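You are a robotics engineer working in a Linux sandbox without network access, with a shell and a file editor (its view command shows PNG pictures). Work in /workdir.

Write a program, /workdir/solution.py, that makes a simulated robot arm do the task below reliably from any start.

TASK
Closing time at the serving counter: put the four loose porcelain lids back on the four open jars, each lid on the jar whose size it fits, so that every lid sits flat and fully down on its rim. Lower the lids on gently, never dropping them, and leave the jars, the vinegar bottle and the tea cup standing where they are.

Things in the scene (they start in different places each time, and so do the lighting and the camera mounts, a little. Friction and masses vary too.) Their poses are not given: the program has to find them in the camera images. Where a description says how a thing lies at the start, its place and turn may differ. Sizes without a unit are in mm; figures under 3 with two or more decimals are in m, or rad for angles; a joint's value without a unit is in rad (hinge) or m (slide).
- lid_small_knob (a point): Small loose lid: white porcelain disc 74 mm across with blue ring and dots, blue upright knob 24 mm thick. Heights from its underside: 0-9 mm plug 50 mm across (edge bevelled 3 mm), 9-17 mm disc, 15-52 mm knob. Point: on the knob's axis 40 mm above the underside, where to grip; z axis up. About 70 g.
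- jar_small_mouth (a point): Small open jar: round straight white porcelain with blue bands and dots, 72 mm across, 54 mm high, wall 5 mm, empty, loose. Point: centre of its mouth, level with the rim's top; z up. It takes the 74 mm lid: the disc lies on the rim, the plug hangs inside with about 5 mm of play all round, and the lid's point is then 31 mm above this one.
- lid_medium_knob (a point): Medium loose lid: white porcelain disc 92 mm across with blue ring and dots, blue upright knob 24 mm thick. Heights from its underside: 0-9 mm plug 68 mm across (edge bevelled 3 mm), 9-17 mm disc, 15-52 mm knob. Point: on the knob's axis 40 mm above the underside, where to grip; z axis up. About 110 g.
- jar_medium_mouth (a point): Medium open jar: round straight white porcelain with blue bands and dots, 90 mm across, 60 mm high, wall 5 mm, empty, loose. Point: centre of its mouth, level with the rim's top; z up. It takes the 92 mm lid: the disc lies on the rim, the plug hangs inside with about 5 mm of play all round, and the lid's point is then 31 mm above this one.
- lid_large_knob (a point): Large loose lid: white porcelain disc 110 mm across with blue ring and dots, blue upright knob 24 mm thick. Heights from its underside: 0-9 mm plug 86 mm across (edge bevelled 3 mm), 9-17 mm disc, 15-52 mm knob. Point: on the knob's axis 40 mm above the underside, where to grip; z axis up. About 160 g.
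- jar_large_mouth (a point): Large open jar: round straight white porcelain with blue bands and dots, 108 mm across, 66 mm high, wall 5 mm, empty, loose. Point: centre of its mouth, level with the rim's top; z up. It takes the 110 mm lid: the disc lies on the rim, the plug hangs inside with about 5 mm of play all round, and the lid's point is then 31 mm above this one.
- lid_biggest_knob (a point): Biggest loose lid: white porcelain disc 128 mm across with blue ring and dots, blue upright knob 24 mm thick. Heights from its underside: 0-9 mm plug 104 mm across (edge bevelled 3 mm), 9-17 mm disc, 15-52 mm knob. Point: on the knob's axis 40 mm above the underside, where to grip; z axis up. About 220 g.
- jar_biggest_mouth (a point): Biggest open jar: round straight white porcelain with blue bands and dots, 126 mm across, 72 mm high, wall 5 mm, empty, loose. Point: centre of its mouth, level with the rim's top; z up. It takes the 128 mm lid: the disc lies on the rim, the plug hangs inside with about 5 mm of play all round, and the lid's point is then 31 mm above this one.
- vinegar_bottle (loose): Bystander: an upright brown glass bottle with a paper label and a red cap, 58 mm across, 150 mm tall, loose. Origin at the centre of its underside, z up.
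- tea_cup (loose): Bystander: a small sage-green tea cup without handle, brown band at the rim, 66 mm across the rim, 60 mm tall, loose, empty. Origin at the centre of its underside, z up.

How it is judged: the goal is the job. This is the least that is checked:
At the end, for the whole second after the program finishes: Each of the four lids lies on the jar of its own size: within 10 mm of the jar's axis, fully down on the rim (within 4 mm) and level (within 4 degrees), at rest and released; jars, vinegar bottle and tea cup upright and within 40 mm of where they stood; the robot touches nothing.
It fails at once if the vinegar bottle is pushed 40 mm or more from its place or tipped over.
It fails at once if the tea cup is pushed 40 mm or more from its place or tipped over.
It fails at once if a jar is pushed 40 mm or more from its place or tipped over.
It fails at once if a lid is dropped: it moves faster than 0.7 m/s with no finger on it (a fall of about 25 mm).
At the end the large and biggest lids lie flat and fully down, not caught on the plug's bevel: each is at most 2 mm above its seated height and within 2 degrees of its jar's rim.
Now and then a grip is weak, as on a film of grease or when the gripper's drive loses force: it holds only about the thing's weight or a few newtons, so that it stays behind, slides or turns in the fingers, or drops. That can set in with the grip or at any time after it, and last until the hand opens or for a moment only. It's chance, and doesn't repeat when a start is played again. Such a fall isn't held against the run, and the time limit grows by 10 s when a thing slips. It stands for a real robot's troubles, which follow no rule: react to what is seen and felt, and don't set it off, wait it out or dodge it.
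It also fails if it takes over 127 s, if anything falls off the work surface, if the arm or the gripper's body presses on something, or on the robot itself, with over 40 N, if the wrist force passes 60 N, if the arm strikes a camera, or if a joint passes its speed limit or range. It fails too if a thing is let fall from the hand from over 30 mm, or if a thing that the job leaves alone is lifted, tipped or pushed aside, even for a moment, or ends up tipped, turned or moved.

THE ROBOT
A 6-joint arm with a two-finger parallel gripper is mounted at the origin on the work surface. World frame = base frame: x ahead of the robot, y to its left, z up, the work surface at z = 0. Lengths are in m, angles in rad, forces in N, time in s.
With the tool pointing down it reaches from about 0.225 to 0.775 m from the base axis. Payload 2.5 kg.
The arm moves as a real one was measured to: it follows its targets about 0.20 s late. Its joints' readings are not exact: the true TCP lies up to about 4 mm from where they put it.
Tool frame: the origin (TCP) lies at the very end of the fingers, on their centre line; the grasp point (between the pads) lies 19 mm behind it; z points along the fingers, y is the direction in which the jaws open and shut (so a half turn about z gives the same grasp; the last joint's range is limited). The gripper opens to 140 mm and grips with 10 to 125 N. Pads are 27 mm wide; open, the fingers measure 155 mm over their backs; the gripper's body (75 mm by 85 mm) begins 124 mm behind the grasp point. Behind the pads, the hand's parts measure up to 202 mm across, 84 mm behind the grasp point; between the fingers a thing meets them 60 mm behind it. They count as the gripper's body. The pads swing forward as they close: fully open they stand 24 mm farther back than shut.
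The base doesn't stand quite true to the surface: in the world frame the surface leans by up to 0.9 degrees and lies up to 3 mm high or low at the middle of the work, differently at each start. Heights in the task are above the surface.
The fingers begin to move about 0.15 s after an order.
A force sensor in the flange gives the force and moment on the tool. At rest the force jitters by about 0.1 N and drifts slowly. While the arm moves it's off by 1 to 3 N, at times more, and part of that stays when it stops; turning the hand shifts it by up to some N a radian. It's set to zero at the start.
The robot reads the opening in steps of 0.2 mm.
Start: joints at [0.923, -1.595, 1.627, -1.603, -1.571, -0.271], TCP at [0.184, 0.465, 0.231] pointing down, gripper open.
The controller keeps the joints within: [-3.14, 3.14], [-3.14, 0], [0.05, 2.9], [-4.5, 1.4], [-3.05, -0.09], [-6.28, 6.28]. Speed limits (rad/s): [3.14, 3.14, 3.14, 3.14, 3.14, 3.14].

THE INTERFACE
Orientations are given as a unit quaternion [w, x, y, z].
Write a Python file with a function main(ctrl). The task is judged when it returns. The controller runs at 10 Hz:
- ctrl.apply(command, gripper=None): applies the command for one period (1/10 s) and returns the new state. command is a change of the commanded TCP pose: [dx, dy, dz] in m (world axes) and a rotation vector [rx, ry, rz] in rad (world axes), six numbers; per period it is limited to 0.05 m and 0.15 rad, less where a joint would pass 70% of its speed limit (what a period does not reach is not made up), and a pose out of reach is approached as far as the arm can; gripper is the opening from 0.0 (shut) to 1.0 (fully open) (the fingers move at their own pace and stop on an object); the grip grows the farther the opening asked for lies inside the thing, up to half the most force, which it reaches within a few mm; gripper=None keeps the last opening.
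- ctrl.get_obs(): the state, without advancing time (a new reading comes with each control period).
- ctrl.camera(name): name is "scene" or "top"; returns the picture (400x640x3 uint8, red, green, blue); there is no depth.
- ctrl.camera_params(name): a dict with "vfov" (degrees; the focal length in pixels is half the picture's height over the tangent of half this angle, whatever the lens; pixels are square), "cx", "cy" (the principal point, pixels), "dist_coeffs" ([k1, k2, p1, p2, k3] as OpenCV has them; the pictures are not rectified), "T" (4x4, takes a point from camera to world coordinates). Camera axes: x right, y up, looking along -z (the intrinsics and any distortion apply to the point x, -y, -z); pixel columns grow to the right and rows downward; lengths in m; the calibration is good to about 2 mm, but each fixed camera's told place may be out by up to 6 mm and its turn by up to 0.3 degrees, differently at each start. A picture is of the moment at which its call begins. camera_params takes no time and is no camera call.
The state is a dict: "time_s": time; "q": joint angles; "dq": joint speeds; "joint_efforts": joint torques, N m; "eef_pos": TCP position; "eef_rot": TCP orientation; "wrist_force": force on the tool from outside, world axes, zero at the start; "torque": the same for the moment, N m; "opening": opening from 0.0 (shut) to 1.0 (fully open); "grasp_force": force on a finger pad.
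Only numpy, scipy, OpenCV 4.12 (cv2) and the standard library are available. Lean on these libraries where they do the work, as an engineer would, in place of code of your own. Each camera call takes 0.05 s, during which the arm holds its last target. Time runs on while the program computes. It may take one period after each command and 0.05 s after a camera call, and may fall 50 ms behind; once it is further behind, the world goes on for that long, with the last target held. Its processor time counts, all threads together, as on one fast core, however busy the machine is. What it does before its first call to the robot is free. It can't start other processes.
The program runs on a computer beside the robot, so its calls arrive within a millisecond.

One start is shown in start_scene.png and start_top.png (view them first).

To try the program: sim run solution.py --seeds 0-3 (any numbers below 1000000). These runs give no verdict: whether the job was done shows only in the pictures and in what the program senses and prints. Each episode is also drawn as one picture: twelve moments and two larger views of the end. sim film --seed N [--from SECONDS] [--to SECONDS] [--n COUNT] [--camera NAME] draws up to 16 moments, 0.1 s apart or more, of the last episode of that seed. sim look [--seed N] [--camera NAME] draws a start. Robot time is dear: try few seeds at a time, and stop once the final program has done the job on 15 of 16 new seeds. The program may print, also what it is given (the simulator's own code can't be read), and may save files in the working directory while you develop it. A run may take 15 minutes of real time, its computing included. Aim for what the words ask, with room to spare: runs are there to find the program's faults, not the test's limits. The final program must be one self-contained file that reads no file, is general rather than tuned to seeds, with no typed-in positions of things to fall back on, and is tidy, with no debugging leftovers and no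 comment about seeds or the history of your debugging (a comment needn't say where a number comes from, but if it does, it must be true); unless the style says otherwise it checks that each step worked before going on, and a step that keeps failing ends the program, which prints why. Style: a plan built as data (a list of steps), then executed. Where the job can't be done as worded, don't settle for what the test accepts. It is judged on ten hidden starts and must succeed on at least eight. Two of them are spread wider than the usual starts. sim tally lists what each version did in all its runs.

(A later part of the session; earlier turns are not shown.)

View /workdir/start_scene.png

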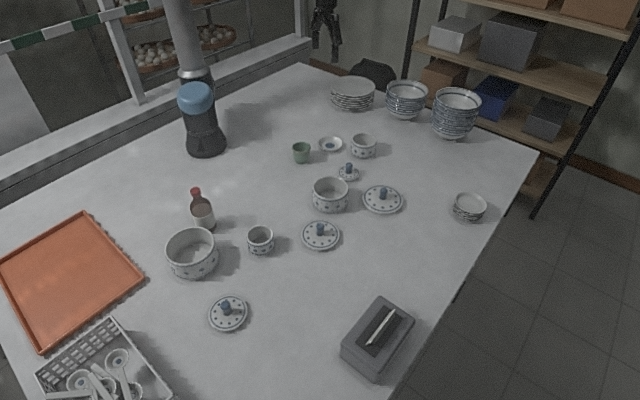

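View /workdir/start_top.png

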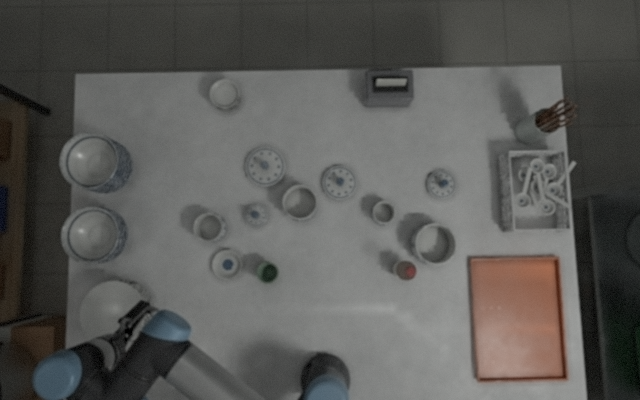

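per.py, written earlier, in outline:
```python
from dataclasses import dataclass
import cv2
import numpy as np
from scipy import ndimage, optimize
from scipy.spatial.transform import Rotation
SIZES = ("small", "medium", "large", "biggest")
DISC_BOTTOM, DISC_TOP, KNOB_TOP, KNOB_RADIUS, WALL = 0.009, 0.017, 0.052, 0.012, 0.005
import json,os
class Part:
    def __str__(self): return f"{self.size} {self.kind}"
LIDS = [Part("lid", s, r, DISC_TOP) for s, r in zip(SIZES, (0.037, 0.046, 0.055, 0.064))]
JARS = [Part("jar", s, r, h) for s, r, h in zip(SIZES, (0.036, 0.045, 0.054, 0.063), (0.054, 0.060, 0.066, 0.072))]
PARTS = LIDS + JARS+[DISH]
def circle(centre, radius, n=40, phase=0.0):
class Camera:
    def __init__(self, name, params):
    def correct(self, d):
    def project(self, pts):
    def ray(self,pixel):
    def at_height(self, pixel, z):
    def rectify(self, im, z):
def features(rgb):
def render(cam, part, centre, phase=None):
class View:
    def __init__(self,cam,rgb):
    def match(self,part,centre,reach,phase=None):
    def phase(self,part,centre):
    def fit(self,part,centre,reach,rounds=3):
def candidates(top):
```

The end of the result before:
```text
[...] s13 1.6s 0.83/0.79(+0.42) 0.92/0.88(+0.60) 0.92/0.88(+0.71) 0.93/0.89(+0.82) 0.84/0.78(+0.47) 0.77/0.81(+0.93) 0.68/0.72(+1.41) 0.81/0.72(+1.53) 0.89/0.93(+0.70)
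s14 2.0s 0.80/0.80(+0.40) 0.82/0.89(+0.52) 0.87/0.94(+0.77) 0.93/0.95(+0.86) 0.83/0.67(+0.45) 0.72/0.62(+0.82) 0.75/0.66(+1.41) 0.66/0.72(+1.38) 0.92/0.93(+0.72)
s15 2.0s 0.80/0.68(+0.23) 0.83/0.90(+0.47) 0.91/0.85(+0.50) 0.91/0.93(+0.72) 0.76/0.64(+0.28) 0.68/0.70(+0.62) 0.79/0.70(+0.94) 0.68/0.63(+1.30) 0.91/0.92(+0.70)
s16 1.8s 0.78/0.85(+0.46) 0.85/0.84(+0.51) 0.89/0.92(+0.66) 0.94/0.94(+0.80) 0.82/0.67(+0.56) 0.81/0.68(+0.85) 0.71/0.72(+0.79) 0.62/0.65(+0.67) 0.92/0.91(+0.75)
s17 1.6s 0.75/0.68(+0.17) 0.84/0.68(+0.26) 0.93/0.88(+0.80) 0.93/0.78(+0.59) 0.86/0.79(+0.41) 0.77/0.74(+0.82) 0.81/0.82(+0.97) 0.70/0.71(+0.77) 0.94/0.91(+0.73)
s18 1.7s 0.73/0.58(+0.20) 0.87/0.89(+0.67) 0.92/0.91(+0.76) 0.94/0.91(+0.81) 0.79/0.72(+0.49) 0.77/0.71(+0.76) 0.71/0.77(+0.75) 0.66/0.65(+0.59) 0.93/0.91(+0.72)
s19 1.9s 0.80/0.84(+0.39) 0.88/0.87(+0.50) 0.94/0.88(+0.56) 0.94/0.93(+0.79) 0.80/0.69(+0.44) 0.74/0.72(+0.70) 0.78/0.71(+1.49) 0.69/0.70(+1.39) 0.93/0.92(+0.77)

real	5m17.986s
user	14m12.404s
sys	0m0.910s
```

```bash
cd /workdir; cat > ba.py <<'E'
from per import *
import pickle
res=pickle.load(open('res.pkl','rb'));R=[]
np.set_printoptions(precision=1,suppress=True,linewidth=150)
for f,r in res.items():
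    d=pickle.load(open(f,'rb')); cams=[Camera(n,d['p'][n]) for n in('top','scene')]
    V=[View(c,d[c.name]) for c in cams]
    px=np.array([[V[i].fit(PARTS[k],cams[i].at_height(r[k][1+i],PARTS[k].height),.003,3)[1] for k in range(8)] for i in (0,1)])
    H=np.array([p.height for p in PARTS[:8]])
    sig=np.array([.003]*3+[.0025]*3); sp=np.array([.002,.007,.007])
    def pts(x):
        xy=x[15:].reshape(8,2); pl=x[12:15]*sp
        return np.c_[xy,H+pl[0]+(xy-[.45,0])@pl[1:]]
    def fn(x):
        P=pts(x); o=[x[:15]]
        for i in(0,1):
            cams[i].correct(x[6*i:6*i+6]*sig); o.append(((cams[i].project(P)-px[i])/.25).ravel())
        return np.concatenate(o)
    s=optimize.least_squares(fn,np.r_[np.zeros(15),np.ravel([r[k][0][:2] for k in range(8)])],x_scale='jac'); fn(s.x); P=pts(s.x)
    e=np.array([cams[1].at_height(px[1][k],P[k,2])-cams[0].at_height(px[0][k],P[k,2]) for k in range(8)])[:,:2]*1e3
    u=P[:,:2]-cams[1].pos[:2]; u/=np.linalg.norm(u,axis=1)[:,None]
    R.append(np.c_[(e*u).sum(1),e[:,0]*u[:,1]-e[:,1]*u[:,0]])
    print(f[5:8],R[-1][:,0],R[-1][:,1],s.x[12:15]*sp*1e3, (P[:,:2]-[r[k][0][:2] for k in range(8)]).mean(0)*1e3)
R=np.array(R);print(R.mean(0).T,R.std(0).T)
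cov=np.linalg.inv(s.jac.T@s.jac); print(np.sqrt(np.diag(cov))[12:15]*sp*1e3,np.sqrt(np.diag(cov))[15:]*1e3)
E
python3 ba.py
```

```text
s00 [-2.8  0.3 -0.1 -0.8  1.3 -0.   2.   0.8] [-0.7 -0.   0.4 -0.6  0.4 -1.1  1.2  0.1] [1.4 5.4 5.7] [-2.9 -2.9]
s01 [-1.2  0.   0.5  0.2 -1.2  0.8  0.   0.9] [-1.  -0.9  0.2  0.5  0.1  2.  -1.  -0.1] [-1.  -8.8  2.3] [ 5.1 -6.8]
s02 [-0.4 -0.3  0.1  0.3  1.5 -0.4 -0.  -0.8] [ 0.7 -0.2  2.3 -0.8  0.6 -1.3 -0.8 -0.8] [-0.2  1.7  9.4] [-3.6  0.2]
s03 [ 1.  -1.4 -0.6  0.2  0.2  0.3 -0.7  0.7] [ 0.6 -0.2 -0.9  0.1  0.7  0.1 -0.9  0.3] [-0.3 12.1  1. ] [0.  1.3]
s04 [ 0.2 -0.2  0.4 -1.5  1.4  2.4 -0.1 -2. ] [-0.1 -0.8  1.  -0.8 -0.1  0.8 -1.2  1.4] [ 0.6 -8.4  2.4] [2.6 0. ]
s05 [ 0.1  1.2 -0.1  0.6 -0.2  0.4 -1.5 -0.6] [ 0.  -0.3  0.2 -0.3 -0.3  0.   0.6 -0.4] [-0.6 -4.5 11.4] [ 2.3 -3. ]
s06 [-1.9 -0.1  0.1 -0.1  0.2  1.1  0.6  0.6] [-0.4 -0.2  0.7 -0.2  0.9 -0.4 -0.9  0.9] [ 0.5 -4.   0.8] [2.6 0.9]
s07 [-1.2 -0.2  0.2  0.1  0.3  0.8 -0.1  0.4] [ 0.6  0.1  0.2 -0.5 -0.2  0.7 -0.  -1. ] [0.5 1.9 6.5] [-0.1  0. ]
s08 [-2.  -0.5 -1.3 -0.2  0.   0.7  0.2  2.3] [-0.8 -0.3 -0.5  0.5 -0.2 -0.3  1.2  0.4] [-0.5 -1.  -3.3] [3.9 0.9]
s09 [-1.9  0.3  0.5 -0.1 -0.5  0.6 -0.4  1.7] [-1.1  0.2  0.5  0.7 -1.7  0.4  1.1 -0.2] [ 0.4 -7.6 -1.9] [-4.2  0.4]
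s10 [ 0.5 -0.5  0.4  0.3 -0.7  1.   0.  -0.6] [-1.3 -0.3  0.4  0.1  0.   0.4 -0.6  1.3] [ 0.2 -4.5  6.6] [4.3 0.4]
s11 [-0.8  0.4 -2.1 -0.2 -0.  -0.4  1.3  1.5] [-1.6  0.2 -1.1  0.8  0.1 -1.3  0.4  2.3] [-0.4  3.1 -4.5] [ 2.8 -2.1]
s12 [-1.6  1.   0.2  0.3 -0.2 -0.6 -0.1  0.7] [ 0.2 -0.5  0.6  0.8 -0.3  0.  -1.1  0.2] [-0.7  6.5 -5.1] [ 0.9 -2.3]
s13 [ 0.2 -0.2  0.3 -0.3 -0.7  0.1  0.4 -0.1] [ 0.9  1.4 -0.1 -0.2 -0.3 -0.6 -1.  -0.1] [ 0.  -4.1  3.2] [-3.6 -2.2]
s14 [-1.  -1.1 -0.   0.1  0.6  0.6  0.3  0.6] [-0.6 -0.5 -0.2  1.2  0.6  0.8 -1.4  0.1] [ 0.2  6.  -1.8] [ 0.5 -1.1]
s15 [-4.4 -1.2 -1.1 -1.5 -0.6  4.2  3.6  1.1] [-0.2 -0.4 -0.2  0.5 -0.3  0.2  0.5 -0.1] [0.  5.  9.3] [ 1.7 -4.6]
s16 [-0.5 -1.5 -0.3  0.2  0.5  0.7  0.2  0.5] [-0.3 -0.3  0.2  0.4 -0.5  0.1  0.6  0.1] [ 0.2  2.6 -2.4] [3.6 6. ]
s17 [-1.6  0.3 -0.1  1.8  0.2 -0.2  0.6 -1.2] [-0.4 -0.2  0.7  0.3  0.  -1.4  1.1 -0.4] [-1.1  1.8  8.5] [ 6.  -4.9]
s18 [ 2.9  0.5 -0.4  0.8 -0.7 -0.4 -0.6 -1.4] [-0.3 -0.5  0.   0.6  0.8 -0.1 -1.2  0.9] [-0.8  6.8  7.4] [ 2.1 -2.2]
s19 [-0.4  0.1  0.2 -0.3  0.3  0.1  0.4 -0. ] [ 0.2 -0.3  0.2  0.5 -0.  -0.4 -0.1 -0.3] [0.5 3.4 3.8] [-3.5 -4.9]
[[-0.8 -0.2 -0.2 -0.   0.1  0.6  0.3  0.3]
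 [-0.3 -0.2  0.2  0.2  0.  -0.1 -0.2  0.2]] [[1.5 0.7 0.7 0.7 0.7 1.1 1.  1.1]
 [0.7 0.5 0.7 0.6 0.6 0.8 0.9 0.8]]
[1.9 4.  3.4] [3.  2.9 3.  3.2 3.2 3.6 3.1 3.2 2.9 3.  2.9 2.8 3.  3.  3.1 2.9]
```

```bash
cd /workdir; cat > exp.py <<'E'
import sys,os; sys.path.insert(0,'/workdir'); os.chdir('/workdir')
E
cat per.py >> exp.py; cat >> exp.py <<'E'
import pickle
def main(ctrl):
    np.set_printoptions(precision=2,suppress=True,linewidth=200)
    cams=[Camera(n,ctrl.camera_params(n)) for n in('top','scene')]
    grab=lambda: {c.name:np.mean([ctrl.camera(c.name) for _ in range(4)],0).astype(np.float32) for c in cams}
    im=grab(); found,_=detect(*[View(c,im[c.name]) for c in cams])
    o=ctrl.get_obs(); print('t',o['time_s'])
    st=dict(p=o['eef_pos'].copy(),R=Rotation.from_quat(o['eef_rot'],scalar_first=True)); log=[]; shots=[]
    def step(p,R,g=None,tag=''):
        o=ctrl.apply(np.r_[p-st['p'],(R*st['R'].inv()).as_rotvec()],g); st.update(p=np.array(p),R=R); log.append((tag,p,o))
        if tag: print(tag,'%.1f'%o['time_s'],'z %.2f'%(o['eef_pos'][2]*1e3),(o['eef_pos']-p)*1e3,o['wrist_force'],o['torque'],'%.1f %.1f'%(o['opening']*140,o['grasp_force']))
        return o
    def move(p,yaw=None,T=2,g=None,tag=''):
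        p0,R0=st['p'],st['R']; R=R0 if yaw is None else Rotation.from_euler('xz',[np.pi,yaw]); rv=(R*R0.inv()).as_rotvec()
        for s in np.linspace(0,1,int(T*10)+1)[1:]:
            s=s*s*(3-2*s); step(p0+(p-p0)*s,Rotation.from_rotvec(rv*s)*R0,g,tag)
    def hold(n,g=None,tag=''):
        for _ in range(n): o=step(st['p'],st['R'],g,tag)
        return o
    def touch(v,tag):
        f0=hold(4)['wrist_force']
        for _ in range(60):
            o=step(st['p']-UP*v*.1,st['R'],None,tag)
            if o['wrist_force'][2]-f0[2]>3: break
        hold(4,tag=tag+'h')
    for k in (0,3):
        L=found[LIDS[k]][2]; J=found[JARS[k]][2]
        u=cams[1].pos-J; yaw=np.arctan2(u[1],u[0])+np.pi
        yaw=np.arctan2(u[1],u[0])%np.pi
        move(np.r_[L[:2],.2],yaw,2.5,g=50/140); move(np.r_[L[:2],.032],None,1.5,tag='dn' if k==0 else '')
        touch(.008,'touch'); move(st['p']+UP*.007,T=.3); hold(2)
        hold(10,10/140,'close'); shots.append((k,'grip',grab(),ctrl.get_obs()))
        z=st['p'][2]; move(st['p']+UP*.1,T=1.2); hold(4); hold(1,tag='up')
        move(np.r_[J[:2],z+.1],T=2); move(np.r_[J[:2],z+J[2]+.012],T=.8); hold(4,tag='hover')
        shots.append((k,'hover',grab(),ctrl.get_obs()))
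        touch(.008,'place'); print('rel',(st['p'][2]-z-J[2])*1e3)
        shots.append((k,'seat',grab(),ctrl.get_obs()))
        move(st['p']+UP*.0015,T=.2,tag='rel'); hold(7,50/140,'open'); move(np.r_[J[:2],.2],T=1)
    pickle.dump((shots,log,{n:ctrl.camera_params(n) for n in('top','scene')},{PARTS.index(p):h[2] for p,h in found.items()}),open('exp.pkl','wb'))
E
sim run exp.py --seeds 0
```

```text
seed 0: ran (41.2 s, 0.5 s of it while the program computed)
  peaks (forces smoothed over 0.04 s; joint_speed as a share of its limit): {'wrist_N': 24.38, 'joint_speed': 0.28}
  printed:
    t 0.8333
    dn 3.4 z 200.16 [-2.09  1.74  2.3 ] [-7.44 -1.68  0.18] [-0.08  0.22  0.  ] 49.9 0.0
    dn 3.5 z 198.83 [-0.74  0.67  7.  ] [-7.28 -1.25  0.16] [-0.06  0.24 -0.01] 49.9 0.0
    dn 3.6 z 195.19 [-0.22  0.29 12.66] [-7.68 -1.93 -0.1 ] [-0.08  0.23  0.01] 49.9 0.0
    dn 3.7 z 188.60 [ 0.04  0.14 18.07] [-7.28 -1.63  0.4 ] [-0.06  0.24 -0.  ] 49.9 0.0
    dn 3.8 z 179.11 [ 0.19  0.11 22.66] [-7.18 -1.98  0.88] [-0.06  0.25  0.01] 49.9 0.0
    dn 3.9 z 167.10 [ 0.29  0.13 26.24] [-7.89 -1.37 -0.14] [-0.05  0.26  0.  ] 49.9 0.0
    dn 4.0 z 153.08 [ 0.39  0.14 28.69] [-7.83 -1.46  0.83] [-0.06  0.24 -0.  ] 49.9 0.0
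    dn 4.1 z 137.74 [ 0.4   0.15 30.13] [-7.17 -3.06  0.36] [-0.06  0.25  0.  ] 49.9 0.0
    dn 4.2 z 121.59 [ 0.47  0.16 30.46] [-7.27 -2.44  0.47] [-0.07  0.25  0.  ] 49.9 0.0
    dn 4.3 z 105.19 [ 0.45  0.17 29.64] [-7.75 -1.74  0.14] [-0.07  0.24  0.  ] 49.9 0.0
    dn 4.4 z 89.16 [ 0.39  0.15 27.69] [-7.67 -1.46  0.11] [-0.07  0.25 -0.  ] 49.9 0.0
    dn 4.5 z 74.23 [ 0.36  0.13 24.75] [-7.14 -1.18 -0.47] [-0.07  0.25 -0.  ] 49.9 0.0
    dn 4.6 z 60.80 [ 0.27  0.07 20.64] [-7.1  -1.47 -0.23] [-0.06  0.25 -0.  ] 49.9 0.0
    dn 4.7 z 49.56 [ 0.13  0.05 15.42] [-7.07 -2.06  0.03] [-0.06  0.25  0.  ] 49.9 0.0
    dn 4.8 z 41.09 [-0.01 -0.01  9.09] [-7.33 -1.82 -0.43] [-0.05  0.24  0.01] 49.9 0.0
    touch 5.3 z 32.00 [ 0.01 -0.03  0.8 ] [-7.51 -1.91  0.4 ] [-0.07  0.24 -0.  ] 49.9 0.0
    touch 5.4 z 31.64 [-0.02  0.03  1.24] [-7.45 -1.75  0.15] [-0.08  0.25  0.  ] 49.9 0.0
    touch 5.5 z 30.99 [ 0.   -0.    1.39] [-7.34 -2.    0.06] [-0.06  0.25  0.01] 49.9 0.0
    touch 5.6 z 30.24 [-0.02  0.03  1.44] [-7.62 -1.72  0.29] [-0.07  0.25  0.01] 49.9 0.0
    touch 5.7 z 29.48 [-0.02  0.03  1.48] [-7.11 -1.98  0.69] [-0.06  0.25  0.01] 49.9 0.0
    touch 5.8 z 28.65 [-0.03 -0.02  1.45] [-7.32 -1.68  0.01] [-0.06  0.24 -0.01] 49.9 0.0
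    touch 5.9 z 27.86 [-0.03 -0.    1.46] [-7.11 -1.5   0.11] [-0.06  0.24 -0.  ] 49.9 0.0
    touch 6.0 z 27.06 [-0.01 -0.    1.46] [-7.2  -1.62  0.16] [-0.07  0.24  0.  ] 49.9 0.0
    touch 6.1 z 26.29 [-0.01  0.    1.49] [-7.48 -1.68  0.02] [-0.07  0.24  0.01] 49.9 0.0
    touch 6.2 z 25.49 [-0.01  0.    1.49] [-7.39 -1.81  0.19] [-0.07  0.24 -0.  ] 49.9 0.0
    touch 6.3 z 24.71 [ 0.02 -0.01  1.51] [-7.24 -1.71  0.1 ] [-0.06  0.25  0.  ] 49.9 0.0
    touch 6.4 z 23.87 [-0.02 -0.    1.47] [-7.4  -1.73  0.25] [-0.06  0.24 -0.  ] 49.9 0.0
    touch 6.5 z 23.09 [-0.01  0.    1.49] [-7.41 -1.89  0.39] [-0.06  0.24  0.01] 49.9 0.0
    touch 6.6 z 22.28 [-0.01 -0.01  1.48] [-7.47 -1.5   0.33] [-0.06  0.23 -0.  ] 49.9 0.0
    touch 6.7 z 21.49 [0.01 0.   1.49] [-7.22 -1.66  0.38] [-0.06  0.24 -0.  ] 49.9 0.0
    touch 6.8 z 20.67 [-0.    0.    1.47] [-7.7  -1.49  0.24] [-0.06  0.25  0.  ] 49.9 0.0
    touch 6.9 z 19.89 [ 0.01 -0.    1.49] [-7.39 -1.47  0.42] [-0.05  0.25  0.01] 49.9 0.0
    touch 7.0 z 19.30 [0.18 0.09 1.7 ] [-9.41 -2.93  9.77] [-0.27  0.93  0.01] 49.9 4.8
    touchh 7.1 z 19.15 [0.65 0.2  1.55] [-11.5   -3.37  18.51] [-0.5   1.47  0.01] 49.9 9.2
    touchh 7.2 z 19.09 [0.91 0.3  1.49] [-11.83  -3.56  22.15] [-0.6   1.71  0.01] 49.9 11.0
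    touchh 7.3 z 19.05 [0.98 0.37 1.45] [-12.19  -3.78  23.21] [-0.64  1.78  0.  ] 49.9 11.6
    touchh 7.4 z 19.05 [1.05 0.35 1.45] [-12.12  -3.95  23.9 ] [-0.64  1.8   0.02] 49.9 11.9
    close 8.0 z 24.34 [ 0.03 -0.01 -0.26] [-7.4  -1.88 -0.16] [-0.06  0.23 -0.01] 49.9 0.0
    close 8.1 z 24.51 [ 0.03 -0.   -0.09] [-7.02 -1.71 -0.5 ] [-0.07  0.23  0.  ] 40.0 0.0
    close 8.2 z 24.90 [0.3  0.15 0.3 ] [-7.68 -1.61  4.29] [-0.04  0.29 -0.  ] 21.1 61.4
    close 8.3 z 24.89 [0.31 0.11 0.29] [-7.31 -1.87  3.35] [-0.    0.17 -0.  ] 21.1 61.3
    close 8.4 z 24.87 [0.27 0.1  0.27] [-7.45 -1.71  3.4 ] [-0.    0.16  0.  ] 21.1 61.3
    close 8.5 z 24.86 [0.27 0.11 0.26] [-7.4  -1.45  3.42] [ 0.    0.14 -0.  ] 21.1 61.3
    close 8.6 z 24.88 [0.3  0.1  0.28] [-7.3  -1.57  3.12] [0.   0.16 0.01] 21.1 61.3
    close 8.7 z 24.89 [0.3  0.1  0.29] [-7.18 -1.57  3.39] [0.01 0.16 0.01] 21.1 61.3
    close 8.8 z 24.92 [0.3  0.1  0.32] [-7.41 -1.65  3.36] [ 0.    0.14 -0.  ] 21.1 61.3
    close 8.9 z 24.88 [0.28 0.11 0.28] [-7.56 -1.58  3.18] [0.   0.15 0.  ] 21.1 61.3
    up 11.0 z 124.49 [-0.03  0.01 -0.11] [-7.44 -1.72 -0.69] [-0.05  0.25 -0.01] 21.1 60.9
    hover 13.9 z 92.92 [-0.11 -0.04  2.32] [-7.68 -1.64 -0.44] [-0.06  0.26 -0.  ] 21.1 60.9
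    hover 14.0 z 91.44 [-0.1  -0.04  0.84] [-7.6  -1.35 -0.32] [-0.05  0.24  0.  ] 21.1 60.9
    hover 14.1 z 90.88 [-0.06  0.    0.28] [-7.37 -1.51 -0.43] [-0.06  0.24 -0.  ] 21.1 60.9
    hover 14.2 z 90.66 [-0.06  0.01  0.06] [-7.52 -1.67 -0.12] [-0.06  0.26  0.01] 21.1 60.9
    place 15.1 z 90.49 [-0.04 -0.02  0.69] [-7.51 -1.54 -0.16] [-0.05  0.25 -0.  ] 21.1 60.9
    place 15.2 z 90.15 [-0.02 -0.    1.15] [-7.31 -2.02 -0.31] [-0.06  0.24 -0.  ] 21.1 60.9
    place 15.3 z 89.51 [-0.06 -0.01  1.31] [-7.41 -1.62 -0.38] [-0.07  0.24  0.01] 21.1 60.9
    place 15.4 z 88.77 [-0.03 -0.04  1.37] [-7.45 -1.74 -0.42] [-0.06  0.24  0.  ] 21.1 60.9
    place 15.5 z 87.99 [-0.04 -0.03  1.39] [-7.56 -1.89 -0.47] [-0.05  0.24 -0.  ] 21.1 60.9
    place 15.6 z 87.22 [-0.04 -0.03  1.42] [-7.04 -1.78 -0.5 ] [-0.07  0.24 -0.  ] 21.1 60.9
    place 15.7 z 86.42 [-0.05 -0.03  1.42] [-6.95 -1.56 -0.31] [-0.06  0.22 -0.  ] 21.1 60.9
    place 15.8 z 85.58 [-0.07 -0.01  1.38] [-7.27 -1.47 -0.33] [-0.05  0.24 -0.  ] 21.1 60.9
    place 15.9 z 84.79 [-0.06  0.    1.39] [-7.16 -1.33 -0.32] [-0.04  0.23 -0.  ] 21.1 60.9
    place 16.0 z 84.02 [-0.06  0.02  1.42] [-7.2  -1.64 -0.24] [-0.05  0.24  0.  ] 21.1 60.9
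    place 16.1 z 83.22 [-0.04  0.01  1.42] [-7.5  -1.58 -0.37] [-0.06  0.25  0.01] 21.1 60.9
    place 16.2 z 82.42 [-0.07 -0.    1.42] [-7.32 -1.5  -0.37] [-0.06  0.24  0.  ] 21.1 60.9
    place 16.3 z 81.60 [-0.08 -0.    1.4 ] [-7.58 -1.69 -0.14] [-0.05  0.25  0.  ] 21.1 60.9
    place 16.4 z 80.82 [-0.04 -0.01  1.42] [-7.7  -2.09 -0.19] [-0.07  0.25 -0.  ] 21.1 60.9
    place 16.5 z 80.02 [-0.05 -0.01  1.42] [-7.52 -1.64 -0.22] [-0.06  0.24  0.01] 21.1 60.9
    place 16.6 z 79.19 [-0.06 -0.02  1.39] [-7.39 -1.66 -0.39] [-0.05  0.25 -0.01] 21.1 60.9
    place 16.7 z 78.40 [-0.04 -0.01  1.4 ] [-7.39 -1.32 -0.28] [-0.06  0.24  0.  ] 21.1 60.9
    place 16.8 z 77.62 [-0.09  0.    1.42] [-7.37 -1.5  -0.57] [-0.06  0.23 -0.  ] 21.1 60.9
    place 16.9 z 76.82 [-0.05  0.    1.42] [-7.02 -1.91 -0.35] [-0.06  0.23 -0.  ] 21.1 60.9
    place 17.0 z 76.02 [-0.02 -0.02  1.42] [-7.33 -1.85 -0.05] [-0.07  0.23  0.  ] 21.1 60.9
    place 17.1 z 75.23 [-0.03 -0.02  1.43] [-7.33 -1.66  0.03] [-0.06  0.24 -0.  ] 21.1 60.9
    place 17.2 z 74.43 [-0.05 -0.03  1.43] [-7.39 -2.01 -0.13] [-0.06  0.24  0.01] 21.1 60.9
    place 17.3 z 73.61 [-0.04 -0.02  1.41] [-7.35 -1.77 -0.52] [-0.05  0.24 -0.01] 21.1 60.9
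    place 17.4 z 72.81 [-0.06 -0.01  1.41] [-7.37 -2.05 -0.62] [-0.07  0.23  0.01] 21.1 60.9
    place 17.5 z 72.04 [-0.03  0.02  1.44] [-7.38 -2.   -1.01] [-0.08  0.25 -0.  ] 21.1 60.9
    place 17.6 z 71.22 [-0.04 -0.01  1.42] [-7.47 -1.69 -0.9 ] [-0.06  0.24  0.01] 21.1 60.9
    place 17.7 z 70.59 [0.08 0.01 1.59] [-8.7  -1.85  4.17] [-0.11  0.52  0.01] 21.1 61.4
    placeh 17.8 z 70.43 [0.36 0.09 1.43] [-10.36  -2.27  10.48] [-0.28  1.02  0.  ] 21.1 61.9
    placeh 17.9 z 70.35 [0.49 0.14 1.35] [-10.61  -2.48  13.16] [-0.34  1.2   0.  ] 21.1 62.1
    placeh 18.0 z 70.34 [0.56 0.11 1.34] [-10.76  -2.71  13.99] [-0.37  1.26 -0.  ] 21.1 62.2
    placeh 18.1 z 70.31 [0.57 0.12 1.31] [-10.93  -2.63  14.41] [-0.38  1.3  -0.01] 21.1 62.2
    rel -9.599999999999872
    rel 18.6 z 70.37 [0.59 0.11 0.62] [-10.41  -2.7   12.79] [-0.33  1.16 -0.01] 21.1 62.2
    rel 18.7 z 70.39 [ 0.51  0.08 -0.11] [-8.57 -1.73  8.01] [-0.12  0.49  0.  ] 21.1 61.7
    open 18.8 z 70.54 [0.39 0.08 0.04] [-6.79 -1.18  2.89] [ 0.06 -0.1  -0.01] 21.1 61.4
    open 18.9 z 70.42 [ 0.06  0.06 -0.08] [-7.25 -1.71 -0.21] [-0.08  0.25  0.  ] 31.0 0.0
    open 19.0 z 70.42 [-0.    0.02 -0.08] [-7.29 -1.87 -0.1 ] [-0.05  0.24  0.01] 49.7 0.0
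    open 19.1 z 70.43 [-0.03 -0.   -0.07] [-7.03 -1.79  0.04] [-0.07  0.23  0.01] 49.9 0.0
    open 19.2 z 70.47 [-0.04 -0.02 -0.03] [-7.21 -1.51  0.27] [-0.08  0.24  0.01] 49.9 0.0
    open 19.3 z 70.49 [-0.01 -0.03 -0.01] [-7.43 -1.7  -0.26] [-0.06  0.23 -0.  ] 49.9 0.0
    open 19.4 z 70.51 [-0.    0.    0.01] [-7.23 -1.63  0.23] [-0.07  0.24  0.01] 49.9 0.0
    touch 24.9 z 32.03 [-0.   -0.05  0.83] [-7.48 -1.18  0.34] [-0.05  0.25 -0.  ] 49.9 0.0
    touch 25.0 z 31.66 [ 0.03 -0.01  1.26] [-7.19 -1.31  0.23] [-0.06  0.25 -0.01] 49.9 0.0
    touch 25.1 z 31.01 [0.03 0.   1.41] [-7.17 -1.41  0.1 ] [-0.06  0.24 -0.01] 49.9 0.0
    touch 25.2 z 30.25 [ 0.01 -0.03  1.45] [-7.08 -1.85  0.16] [-0.05  0.24  0.01] 49.9 0.0
    touch 25.3 z 29.45 [-0.01 -0.03  1.45] [-7.38 -1.38  0.08] [-0.06  0.24  0.01] 49.9 0.0
    touch 25.4 z 28.70 [0.02 0.01 1.5 ] [-7.08 -1.41  0.41] [-0.05  0.23 -0.  ] 49.9 0.0
    touch 25.5 z 27.87 [-0.04 -0.01  1.47] [-7.32 -1.53  0.53] [-0.06  0.23  0.  ] 49.9 0.0
    touch 25.6 z 27.08 [-0.02  0.    1.48] [-7.2  -1.73  0.43] [-0.06  0.24 -0.  ] 49.9 0.0
    touch 25.7 z 26.27 [-0.02  0.01  1.47] [-7.34 -1.56  0.85] [-0.06  0.24  0.  ] 49.9 0.0
    touch 25.8 z 25.48 [-0.   -0.02  1.48] [-7.06 -1.71  0.65] [-0.06  0.24  0.  ] 49.9 0.0
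    touch 25.9 z 24.68 [-0.01 -0.01  1.48] [-7.05 -1.81  0.58] [-0.05  0.23  0.  ] 49.9 0.0
    touch 26.0 z 23.88 [-0.01  0.01  1.48] [-7.06 -1.61  0.79] [-0.07  0.23  0.  ] 49.9 0.0
    touch 26.1 z 23.05 [-0.02  0.02  1.45] [-7.2  -1.68  0.19] [-0.07  0.23 -0.  ] 49.9 0.0
    touch 26.2 z 22.28 [-0.01 -0.01  1.48] [-7.18 -1.82  0.24] [-0.07  0.23  0.01] 49.9 0.0
    touch 26.3 z 21.48 [0.   0.01 1.48] [-7.11 -1.73  0.22] [-0.06  0.24  0.01] 49.9 0.0
    touch 26.4 z 20.67 [-0.02 -0.06  1.47] [-7.28 -1.84  0.16] [-0.07  0.24  0.  ] 49.9 0.0
    touch 26.5 z 19.91 [-0.01  0.02  1.51] [-7.16 -1.63  0.26] [-0.07  0.24  0.  ] 49.9 0.0
    touch 26.6 z 19.07 [-0.01  0.01  1.47] [-7.33 -1.55 -0.07] [-0.07  0.24  0.01] 49.9 0.0
    touch 26.7 z 18.64 [0.22 0.06 1.84] [-9.93 -2.11  9.25] [-0.01  0.95  0.04] 49.9 4.6
    touchh 26.8 z 18.44 [0.62 0.01 1.64] [-11.36  -2.24  15.84] [0.02 1.29 0.04] 49.9 7.8
    touchh 26.9 z 18.39 [0.87 0.04 1.59] [-11.66  -2.14  18.11] [0.04 1.42 0.04] 49.9 9.0
    touchh 27.0 z 18.36 [0.94 0.05 1.56] [-12.    -2.49  19.45] [0.04 1.47 0.04] 49.9 9.5
    touchh 27.1 z 18.39 [1.03 0.03 1.59] [-12.1   -2.46  19.39] [0.04 1.47 0.04] 49.9 9.7
    close 27.7 z 23.52 [ 0.03 -0.02 -0.28] [-7.29 -1.41 -0.16] [-0.05  0.23 -0.  ] 49.9 0.0
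    close 27.8 z 23.70 [ 0.02 -0.03 -0.1 ] [-7.6  -1.35 -0.36] [-0.05  0.24 -0.  ] 40.0 0.0
    close 27.9 z 24.15 [0.34 0.03 0.35] [-7.92 -1.72  2.65] [0.01 0.13 0.01] 21.1 61.5
    close 28.0 z 24.10 [0.29 0.01 0.3 ] [-7.52 -1.42  3.09] [0.05 0.06 0.  ] 21.1 61.6
    close 28.1 z 24.12 [0.31 0.02 0.32] [-7.63 -1.42  2.76] [0.06 0.04 0.01] 21.1 61.6
    close 28.2 z 24.10 [0.28 0.07 0.3 ] [-7.38 -1.59  2.57] [0.06 0.04 0.02] 21.1 61.6
    close 28.3 z 24.10 [0.29 0.05 0.3 ] [-7.32 -1.45  2.55] [0.05 0.05 0.01] 21.1 61.6
    close 28.4 z 24.12 [0.3  0.05 0.32] [-7.49 -1.34  2.52] [0.06 0.04 0.02] 21.1 61.6
    close 28.5 z 24.10 [0.3  0.05 0.3 ] [-7.32 -1.39  2.82] [0.06 0.05 0.01] 21.1 61.6
    close 28.6 z 24.14 [0.33 0.04 0.34] [-7.35 -1.53  2.7 ] [0.06 0.03 0.02] 21.1 61.6
    up 30.7 z 123.48 [-0.15 -0.01 -0.32] [-6.98 -1.65 -2.31] [-0.06  0.22 -0.  ] 21.1 61.1
    hover 33.6 z 108.63 [-0.16 -0.11  0.83] [-7.05 -1.37 -2.36] [-0.04  0.22 -0.  ] 21.1 61.1
    hover 33.7 z 107.93 [-0.17 -0.09  0.13] [-7.2  -1.27 -2.12] [-0.04  0.23 -0.  ] 21.1 61.1
    hover 33.8 z 107.70 [-0.12 -0.07 -0.1 ] [-6.92 -1.47 -2.14] [-0.05  0.22  0.  ] 21.1 61.1
    hover 33.9 z 107.59 [-0.16 -0.07 -0.21] [-7.43 -1.51 -2.05] [-0.05  0.23  0.01] 21.1 61.1
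    place 34.8 z 107.48 [-0.14 -0.05  0.48] [-7.05 -1.49 -1.68] [-0.04  0.24  0.01] 21.1 61.1
    place 34.9 z 107.13 [-0.17 -0.01  0.93] [-6.99 -1.34 -2.09] [-0.05  0.22  0.01] 21.1 61.1
    place 35.0 z 106.52 [-0.14 -0.04  1.12] [-7.17 -1.4  -2.24] [-0.04  0.23  0.  ] 21.1 61.1
    place 35.1 z 105.76 [-0.15 -0.09  1.16] [-6.78 -1.5  -2.2 ] [-0.04  0.23 -0.01] 21.1 61.1
    place 35.2 z 104.96 [-0.21 -0.03  1.16] [-6.97 -1.38 -1.86] [-0.04  0.23 -0.  ] 21.1 61.1
    place 35.3 z 104.21 [-0.16 -0.04  1.21] [-7.4  -1.56 -1.96] [-0.04  0.24  0.  ] 21.1 61.1
    place 35.4 z 103.37 [-0.14 -0.09  1.17] [-6.99 -1.83 -2.01] [-0.06  0.23  0.  ] 21.1 61.1
    place 35.5 z 102.60 [-0.15 -0.07  1.2 ] [-7.23 -1.97 -1.92] [-0.05  0.24  0.01] 21.1 61.1
    place 35.6 z 101.82 [-0.14 -0.08  1.22] [-7.14 -1.77 -2.04] [-0.05  0.24  0.01] 21.1 61.1
    place 35.7 z 100.98 [-0.2  -0.02  1.18] [-7.17 -1.6  -1.64] [-0.05  0.24  0.  ] 21.1 61.1
    place 35.8 z 100.22 [-0.17 -0.06  1.22] [-7.45 -1.4  -1.92] [-0.06  0.24 -0.01] 21.1 61.1
    place 35.9 z 99.38 [-0.17 -0.09  1.18] [-7.56 -1.6  -1.85] [-0.04  0.24  0.  ] 21.1 61.1
    place 36.0 z 98.62 [-0.13 -0.09  1.22] [-7.29 -1.56 -1.56] [-0.05  0.24  0.  ] 21.1 61.1
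    place 36.1 z 97.77 [-0.15 -0.08  1.17] [-7.26 -1.66 -1.69] [-0.04  0.23  0.01] 21.1 61.1
    place 36.2 z 97.04 [-0.14 -0.09  1.24] [-7.1  -1.43 -2.02] [-0.04  0.22  0.  ] 21.1 61.1
    place 36.3 z 96.23 [-0.14 -0.05  1.23] [-7.11 -1.44 -1.94] [-0.04  0.24  0.  ] 21.1 61.1
    place 36.4 z 95.41 [-0.15 -0.08  1.21] [-7.22 -1.54 -2.04] [-0.05  0.25 -0.  ] 21.1 61.1
    place 36.5 z 94.60 [-0.18 -0.12  1.2 ] [-7.24 -1.94 -1.92] [-0.18  0.42 -0.  ] 21.1 61.1
    place 36.6 z 93.74 [-0.28 -0.12  1.14] [-8.06 -1.97 -1.54] [-0.25  0.5   0.  ] 21.1 61.1
    place 36.7 z 93.02 [-0.25 -0.15  1.22] [-8.24 -1.89 -1.8 ] [-0.28  0.54 -0.  ] 21.1 61.1
    place 36.8 z 92.16 [-0.25 -0.14  1.16] [-8.16 -2.18 -1.42] [-0.3   0.56 -0.  ] 21.1 61.1
    place 36.9 z 91.35 [-0.26 -0.16  1.15] [-7.96 -1.78 -1.92] [-0.32  0.56 -0.01] 21.1 61.1
    place 37.0 z 90.53 [-0.27 -0.19  1.13] [-7.89 -2.54 -1.96] [-0.34  0.57  0.01] 21.1 61.1
    place 37.1 z 89.99 [-0.17 -0.12  1.39] [-9.42 -3.47  3.12] [-0.51  0.88  0.01] 21.1 61.6
    placeh 37.2 z 89.76 [ 0.07 -0.05  1.16] [-10.48  -3.84   7.72] [-0.58  1.06  0.  ] 21.1 62.0
    placeh 37.3 z 89.68 [0.15 0.04 1.08] [-11.05  -4.26  10.08] [-0.7   1.3   0.01] 21.1 62.1
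    placeh 37.4 z 89.69 [0.21 0.05 1.09] [-11.06  -4.46  11.15] [-0.75  1.39  0.01] 21.1 62.4
    placeh 37.5 z 89.63 [0.19 0.08 1.03] [-11.13  -4.5   11.4 ] [-0.76  1.43  0.01] 21.1 62.4
    rel -7.199999999999887
    rel 38.0 z 89.67 [0.2  0.1  0.32] [-10.7   -4.21  10.1 ] [-0.7   1.31  0.  ] 21.1 62.3
    rel 38.1 z 89.74 [ 0.16  0.07 -0.36] [-9.16 -3.38  5.48] [-0.35  0.67  0.01] 21.1 62.0
    open 38.2 z 89.89 [ 0.14  0.05 -0.21] [-7.39 -2.4   1.68] [-0.04  0.25 -0.  ] 21.1 61.4
    open 38.3 z 89.87 [-0.01  0.   -0.23] [-6.54 -1.82  0.06] [-0.06  0.22  0.01] 31.0 0.0
    open 38.4 z 89.99 [-0.04  0.03 -0.11] [-6.8  -2.01  0.57] [-0.07  0.23 -0.  ] 49.7 0.0
    open 38.5 z 90.04 [-0.01 -0.03 -0.06] [-6.88 -1.69  0.42] [-0.06  0.22  0.01] 49.9 0.0
    open 38.6 z 90.08 [-0.01  0.03 -0.02] [-6.96 -1.63  0.28] [-0.07  0.23  0.01] 49.9 0.0
    open 38.7 z 90.09 [-0.03 -0.02 -0.01] [-6.95 -1.7   0.33] [-0.07  0.23  0.  ] 49.9 0.0
    open 38.8 z 90.08 [-0.01  0.02 -0.02] [-6.83 -1.88  0.35] [-0.06  0.23  0.01] 49.9 0.0
seed 0 drawn, picture: /workdir/pics/film_46_0.png
1 run
```

```bash
cd /workdir; cat > v3.py <<'E'
from per import *
import pickle
shots,log,P,F=pickle.load(open('exp.pkl','rb'));cols=[]
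for k,tag,im,o in shots:
    r=[]
    for n in('top','scene'):
        c=Camera(n,P[n]); p=c.project(o['eef_pos']).astype(int)
        r.append(cv2.resize(np.clip(im[n][p[1]-45:p[1]+35,p[0]-40:p[0]+40,::-1]*1.4,0,255).astype(np.uint8),(480,480),interpolation=cv2.INTER_CUBIC))
    cols.append(np.vstack(r))
cv2.imwrite('v.png',np.vstack([np.hstack(cols[:3]),np.hstack(cols[3:])]))
E
python3 v3.py
```

View /workdir/v.png

View /workdir/pics/film_46_0.png

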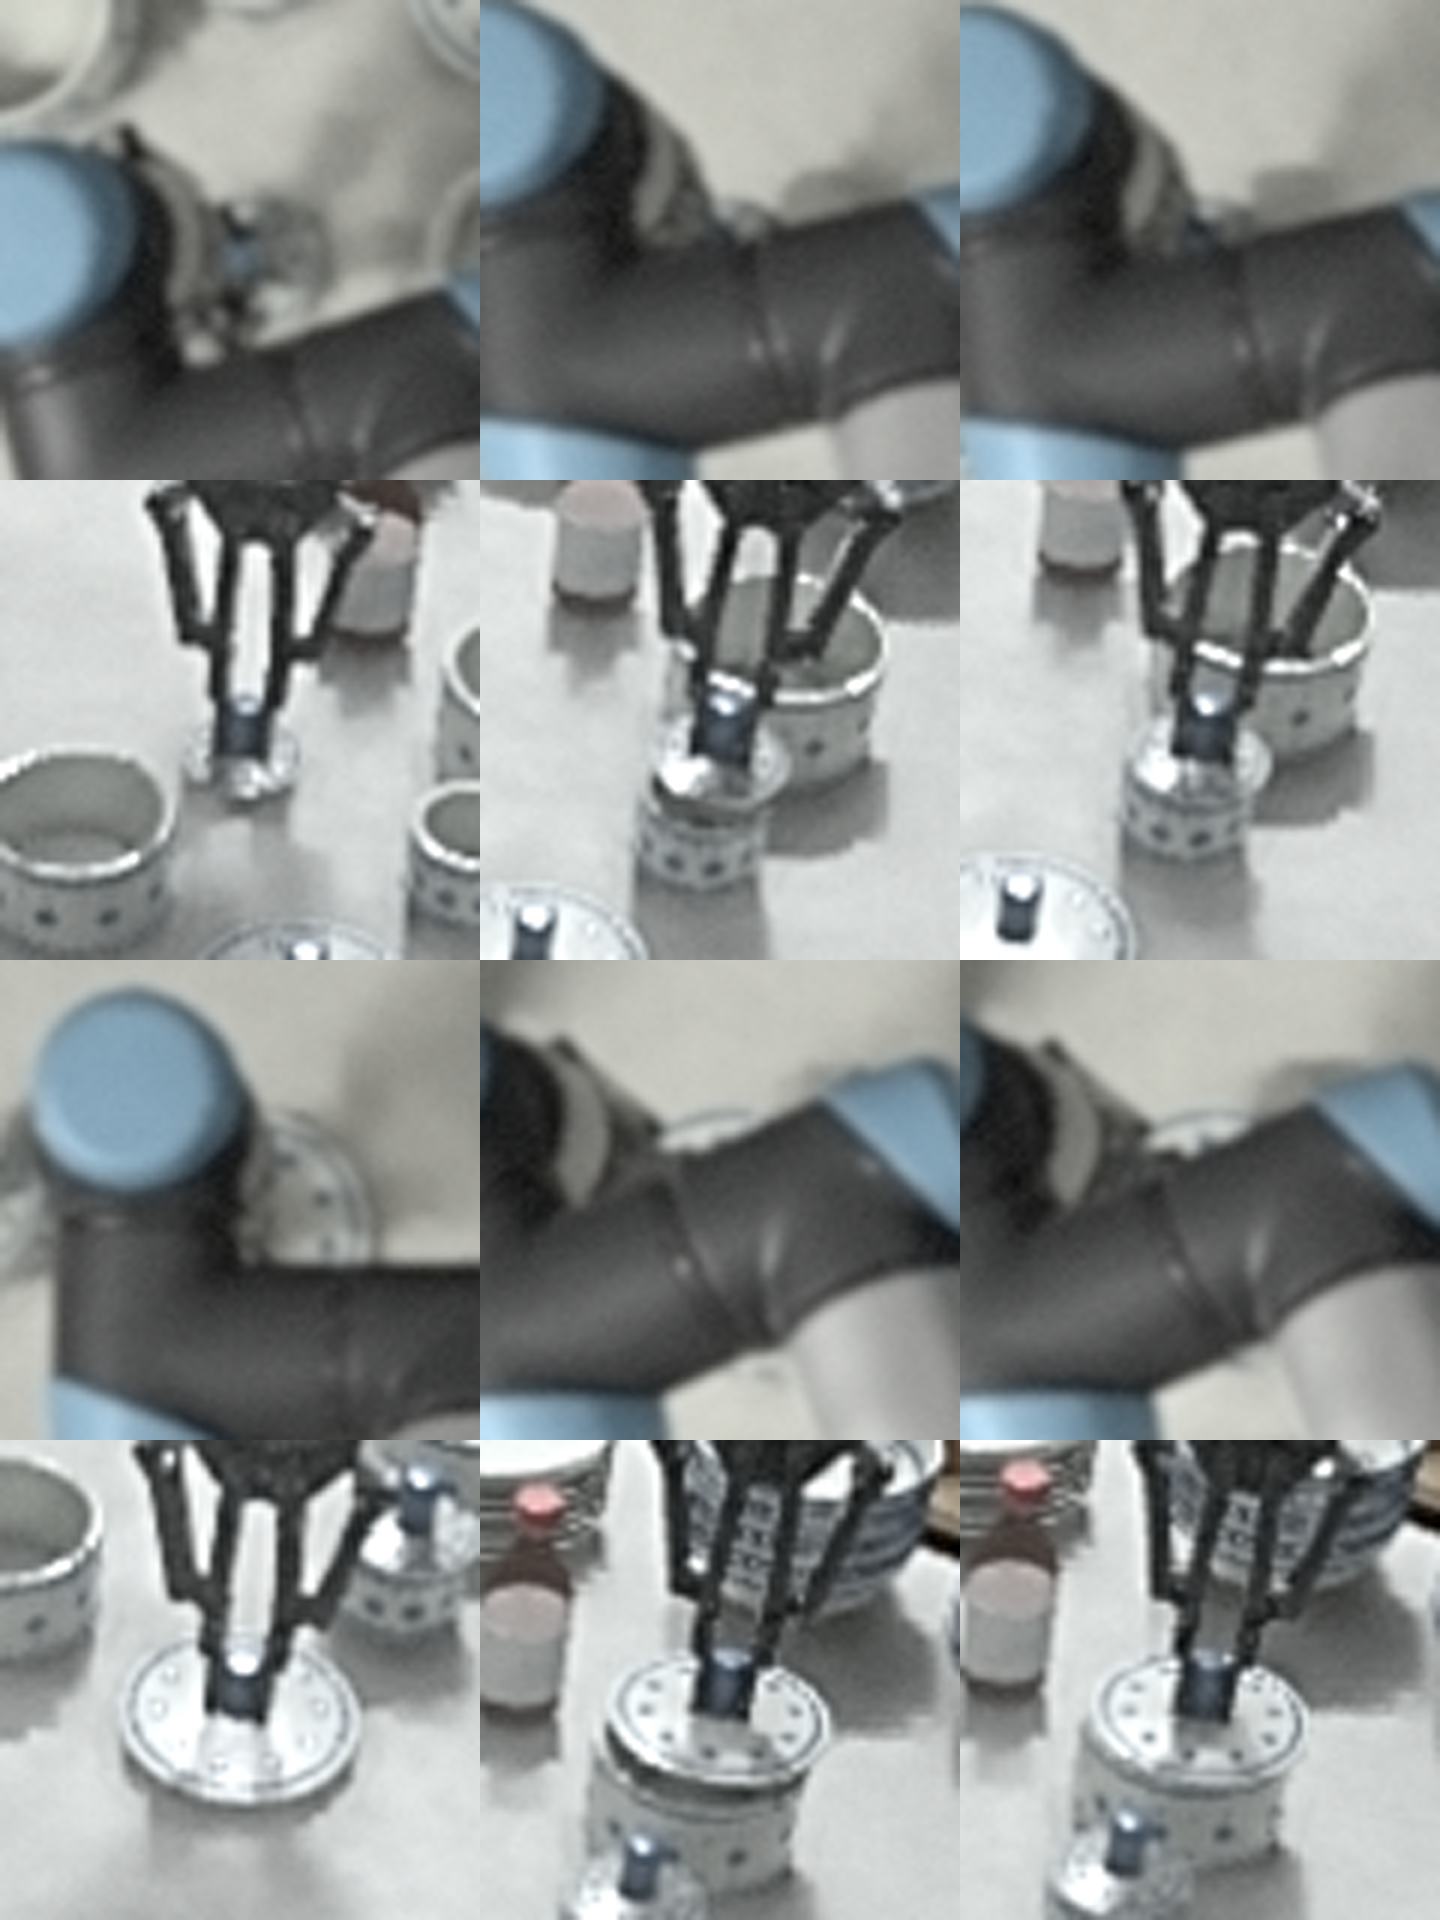

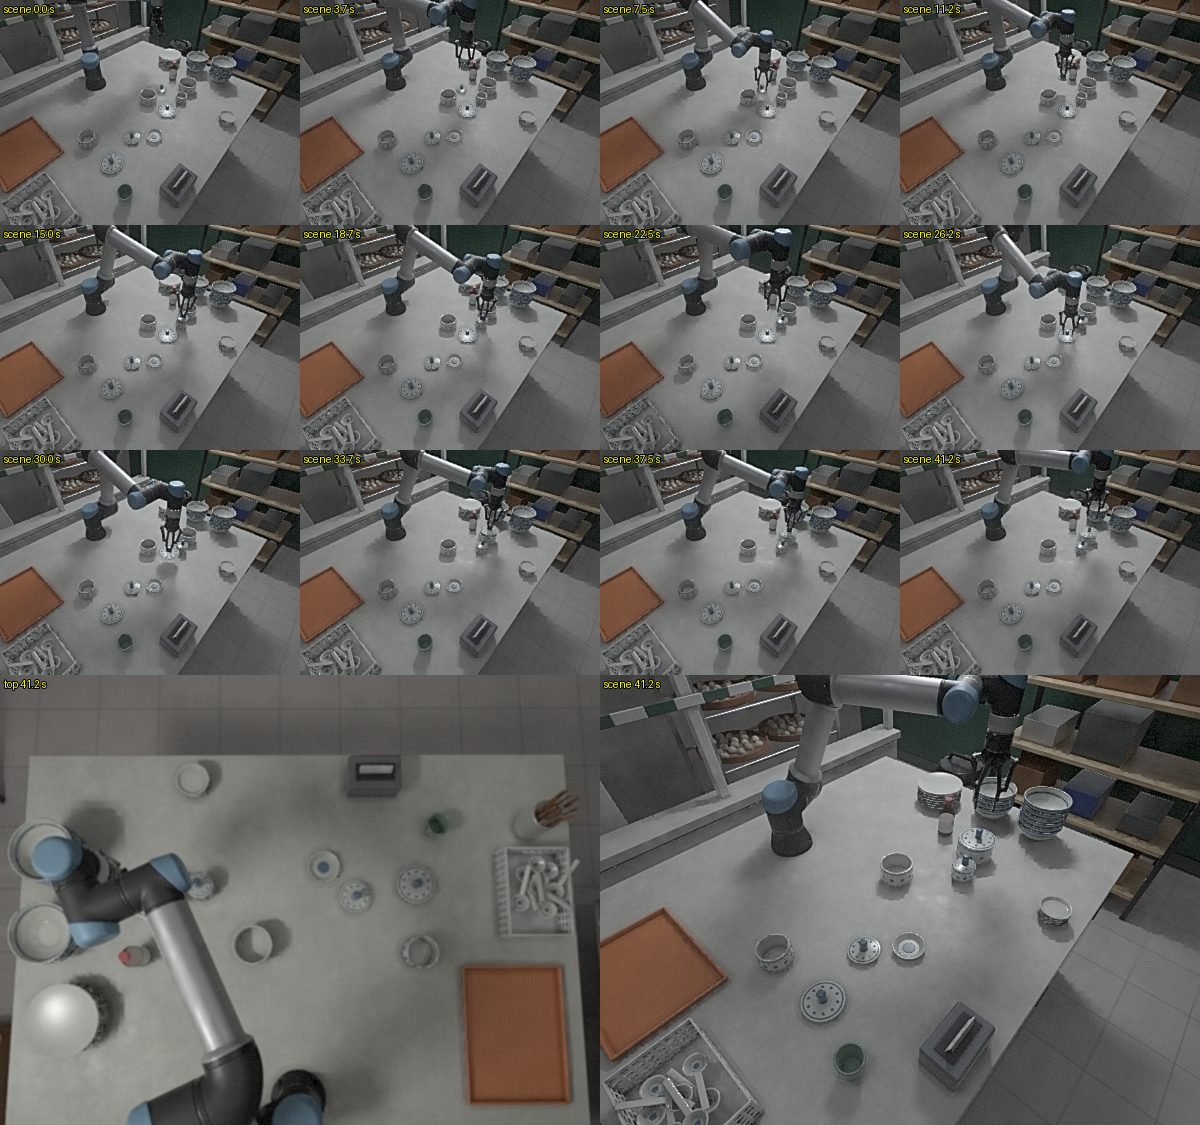

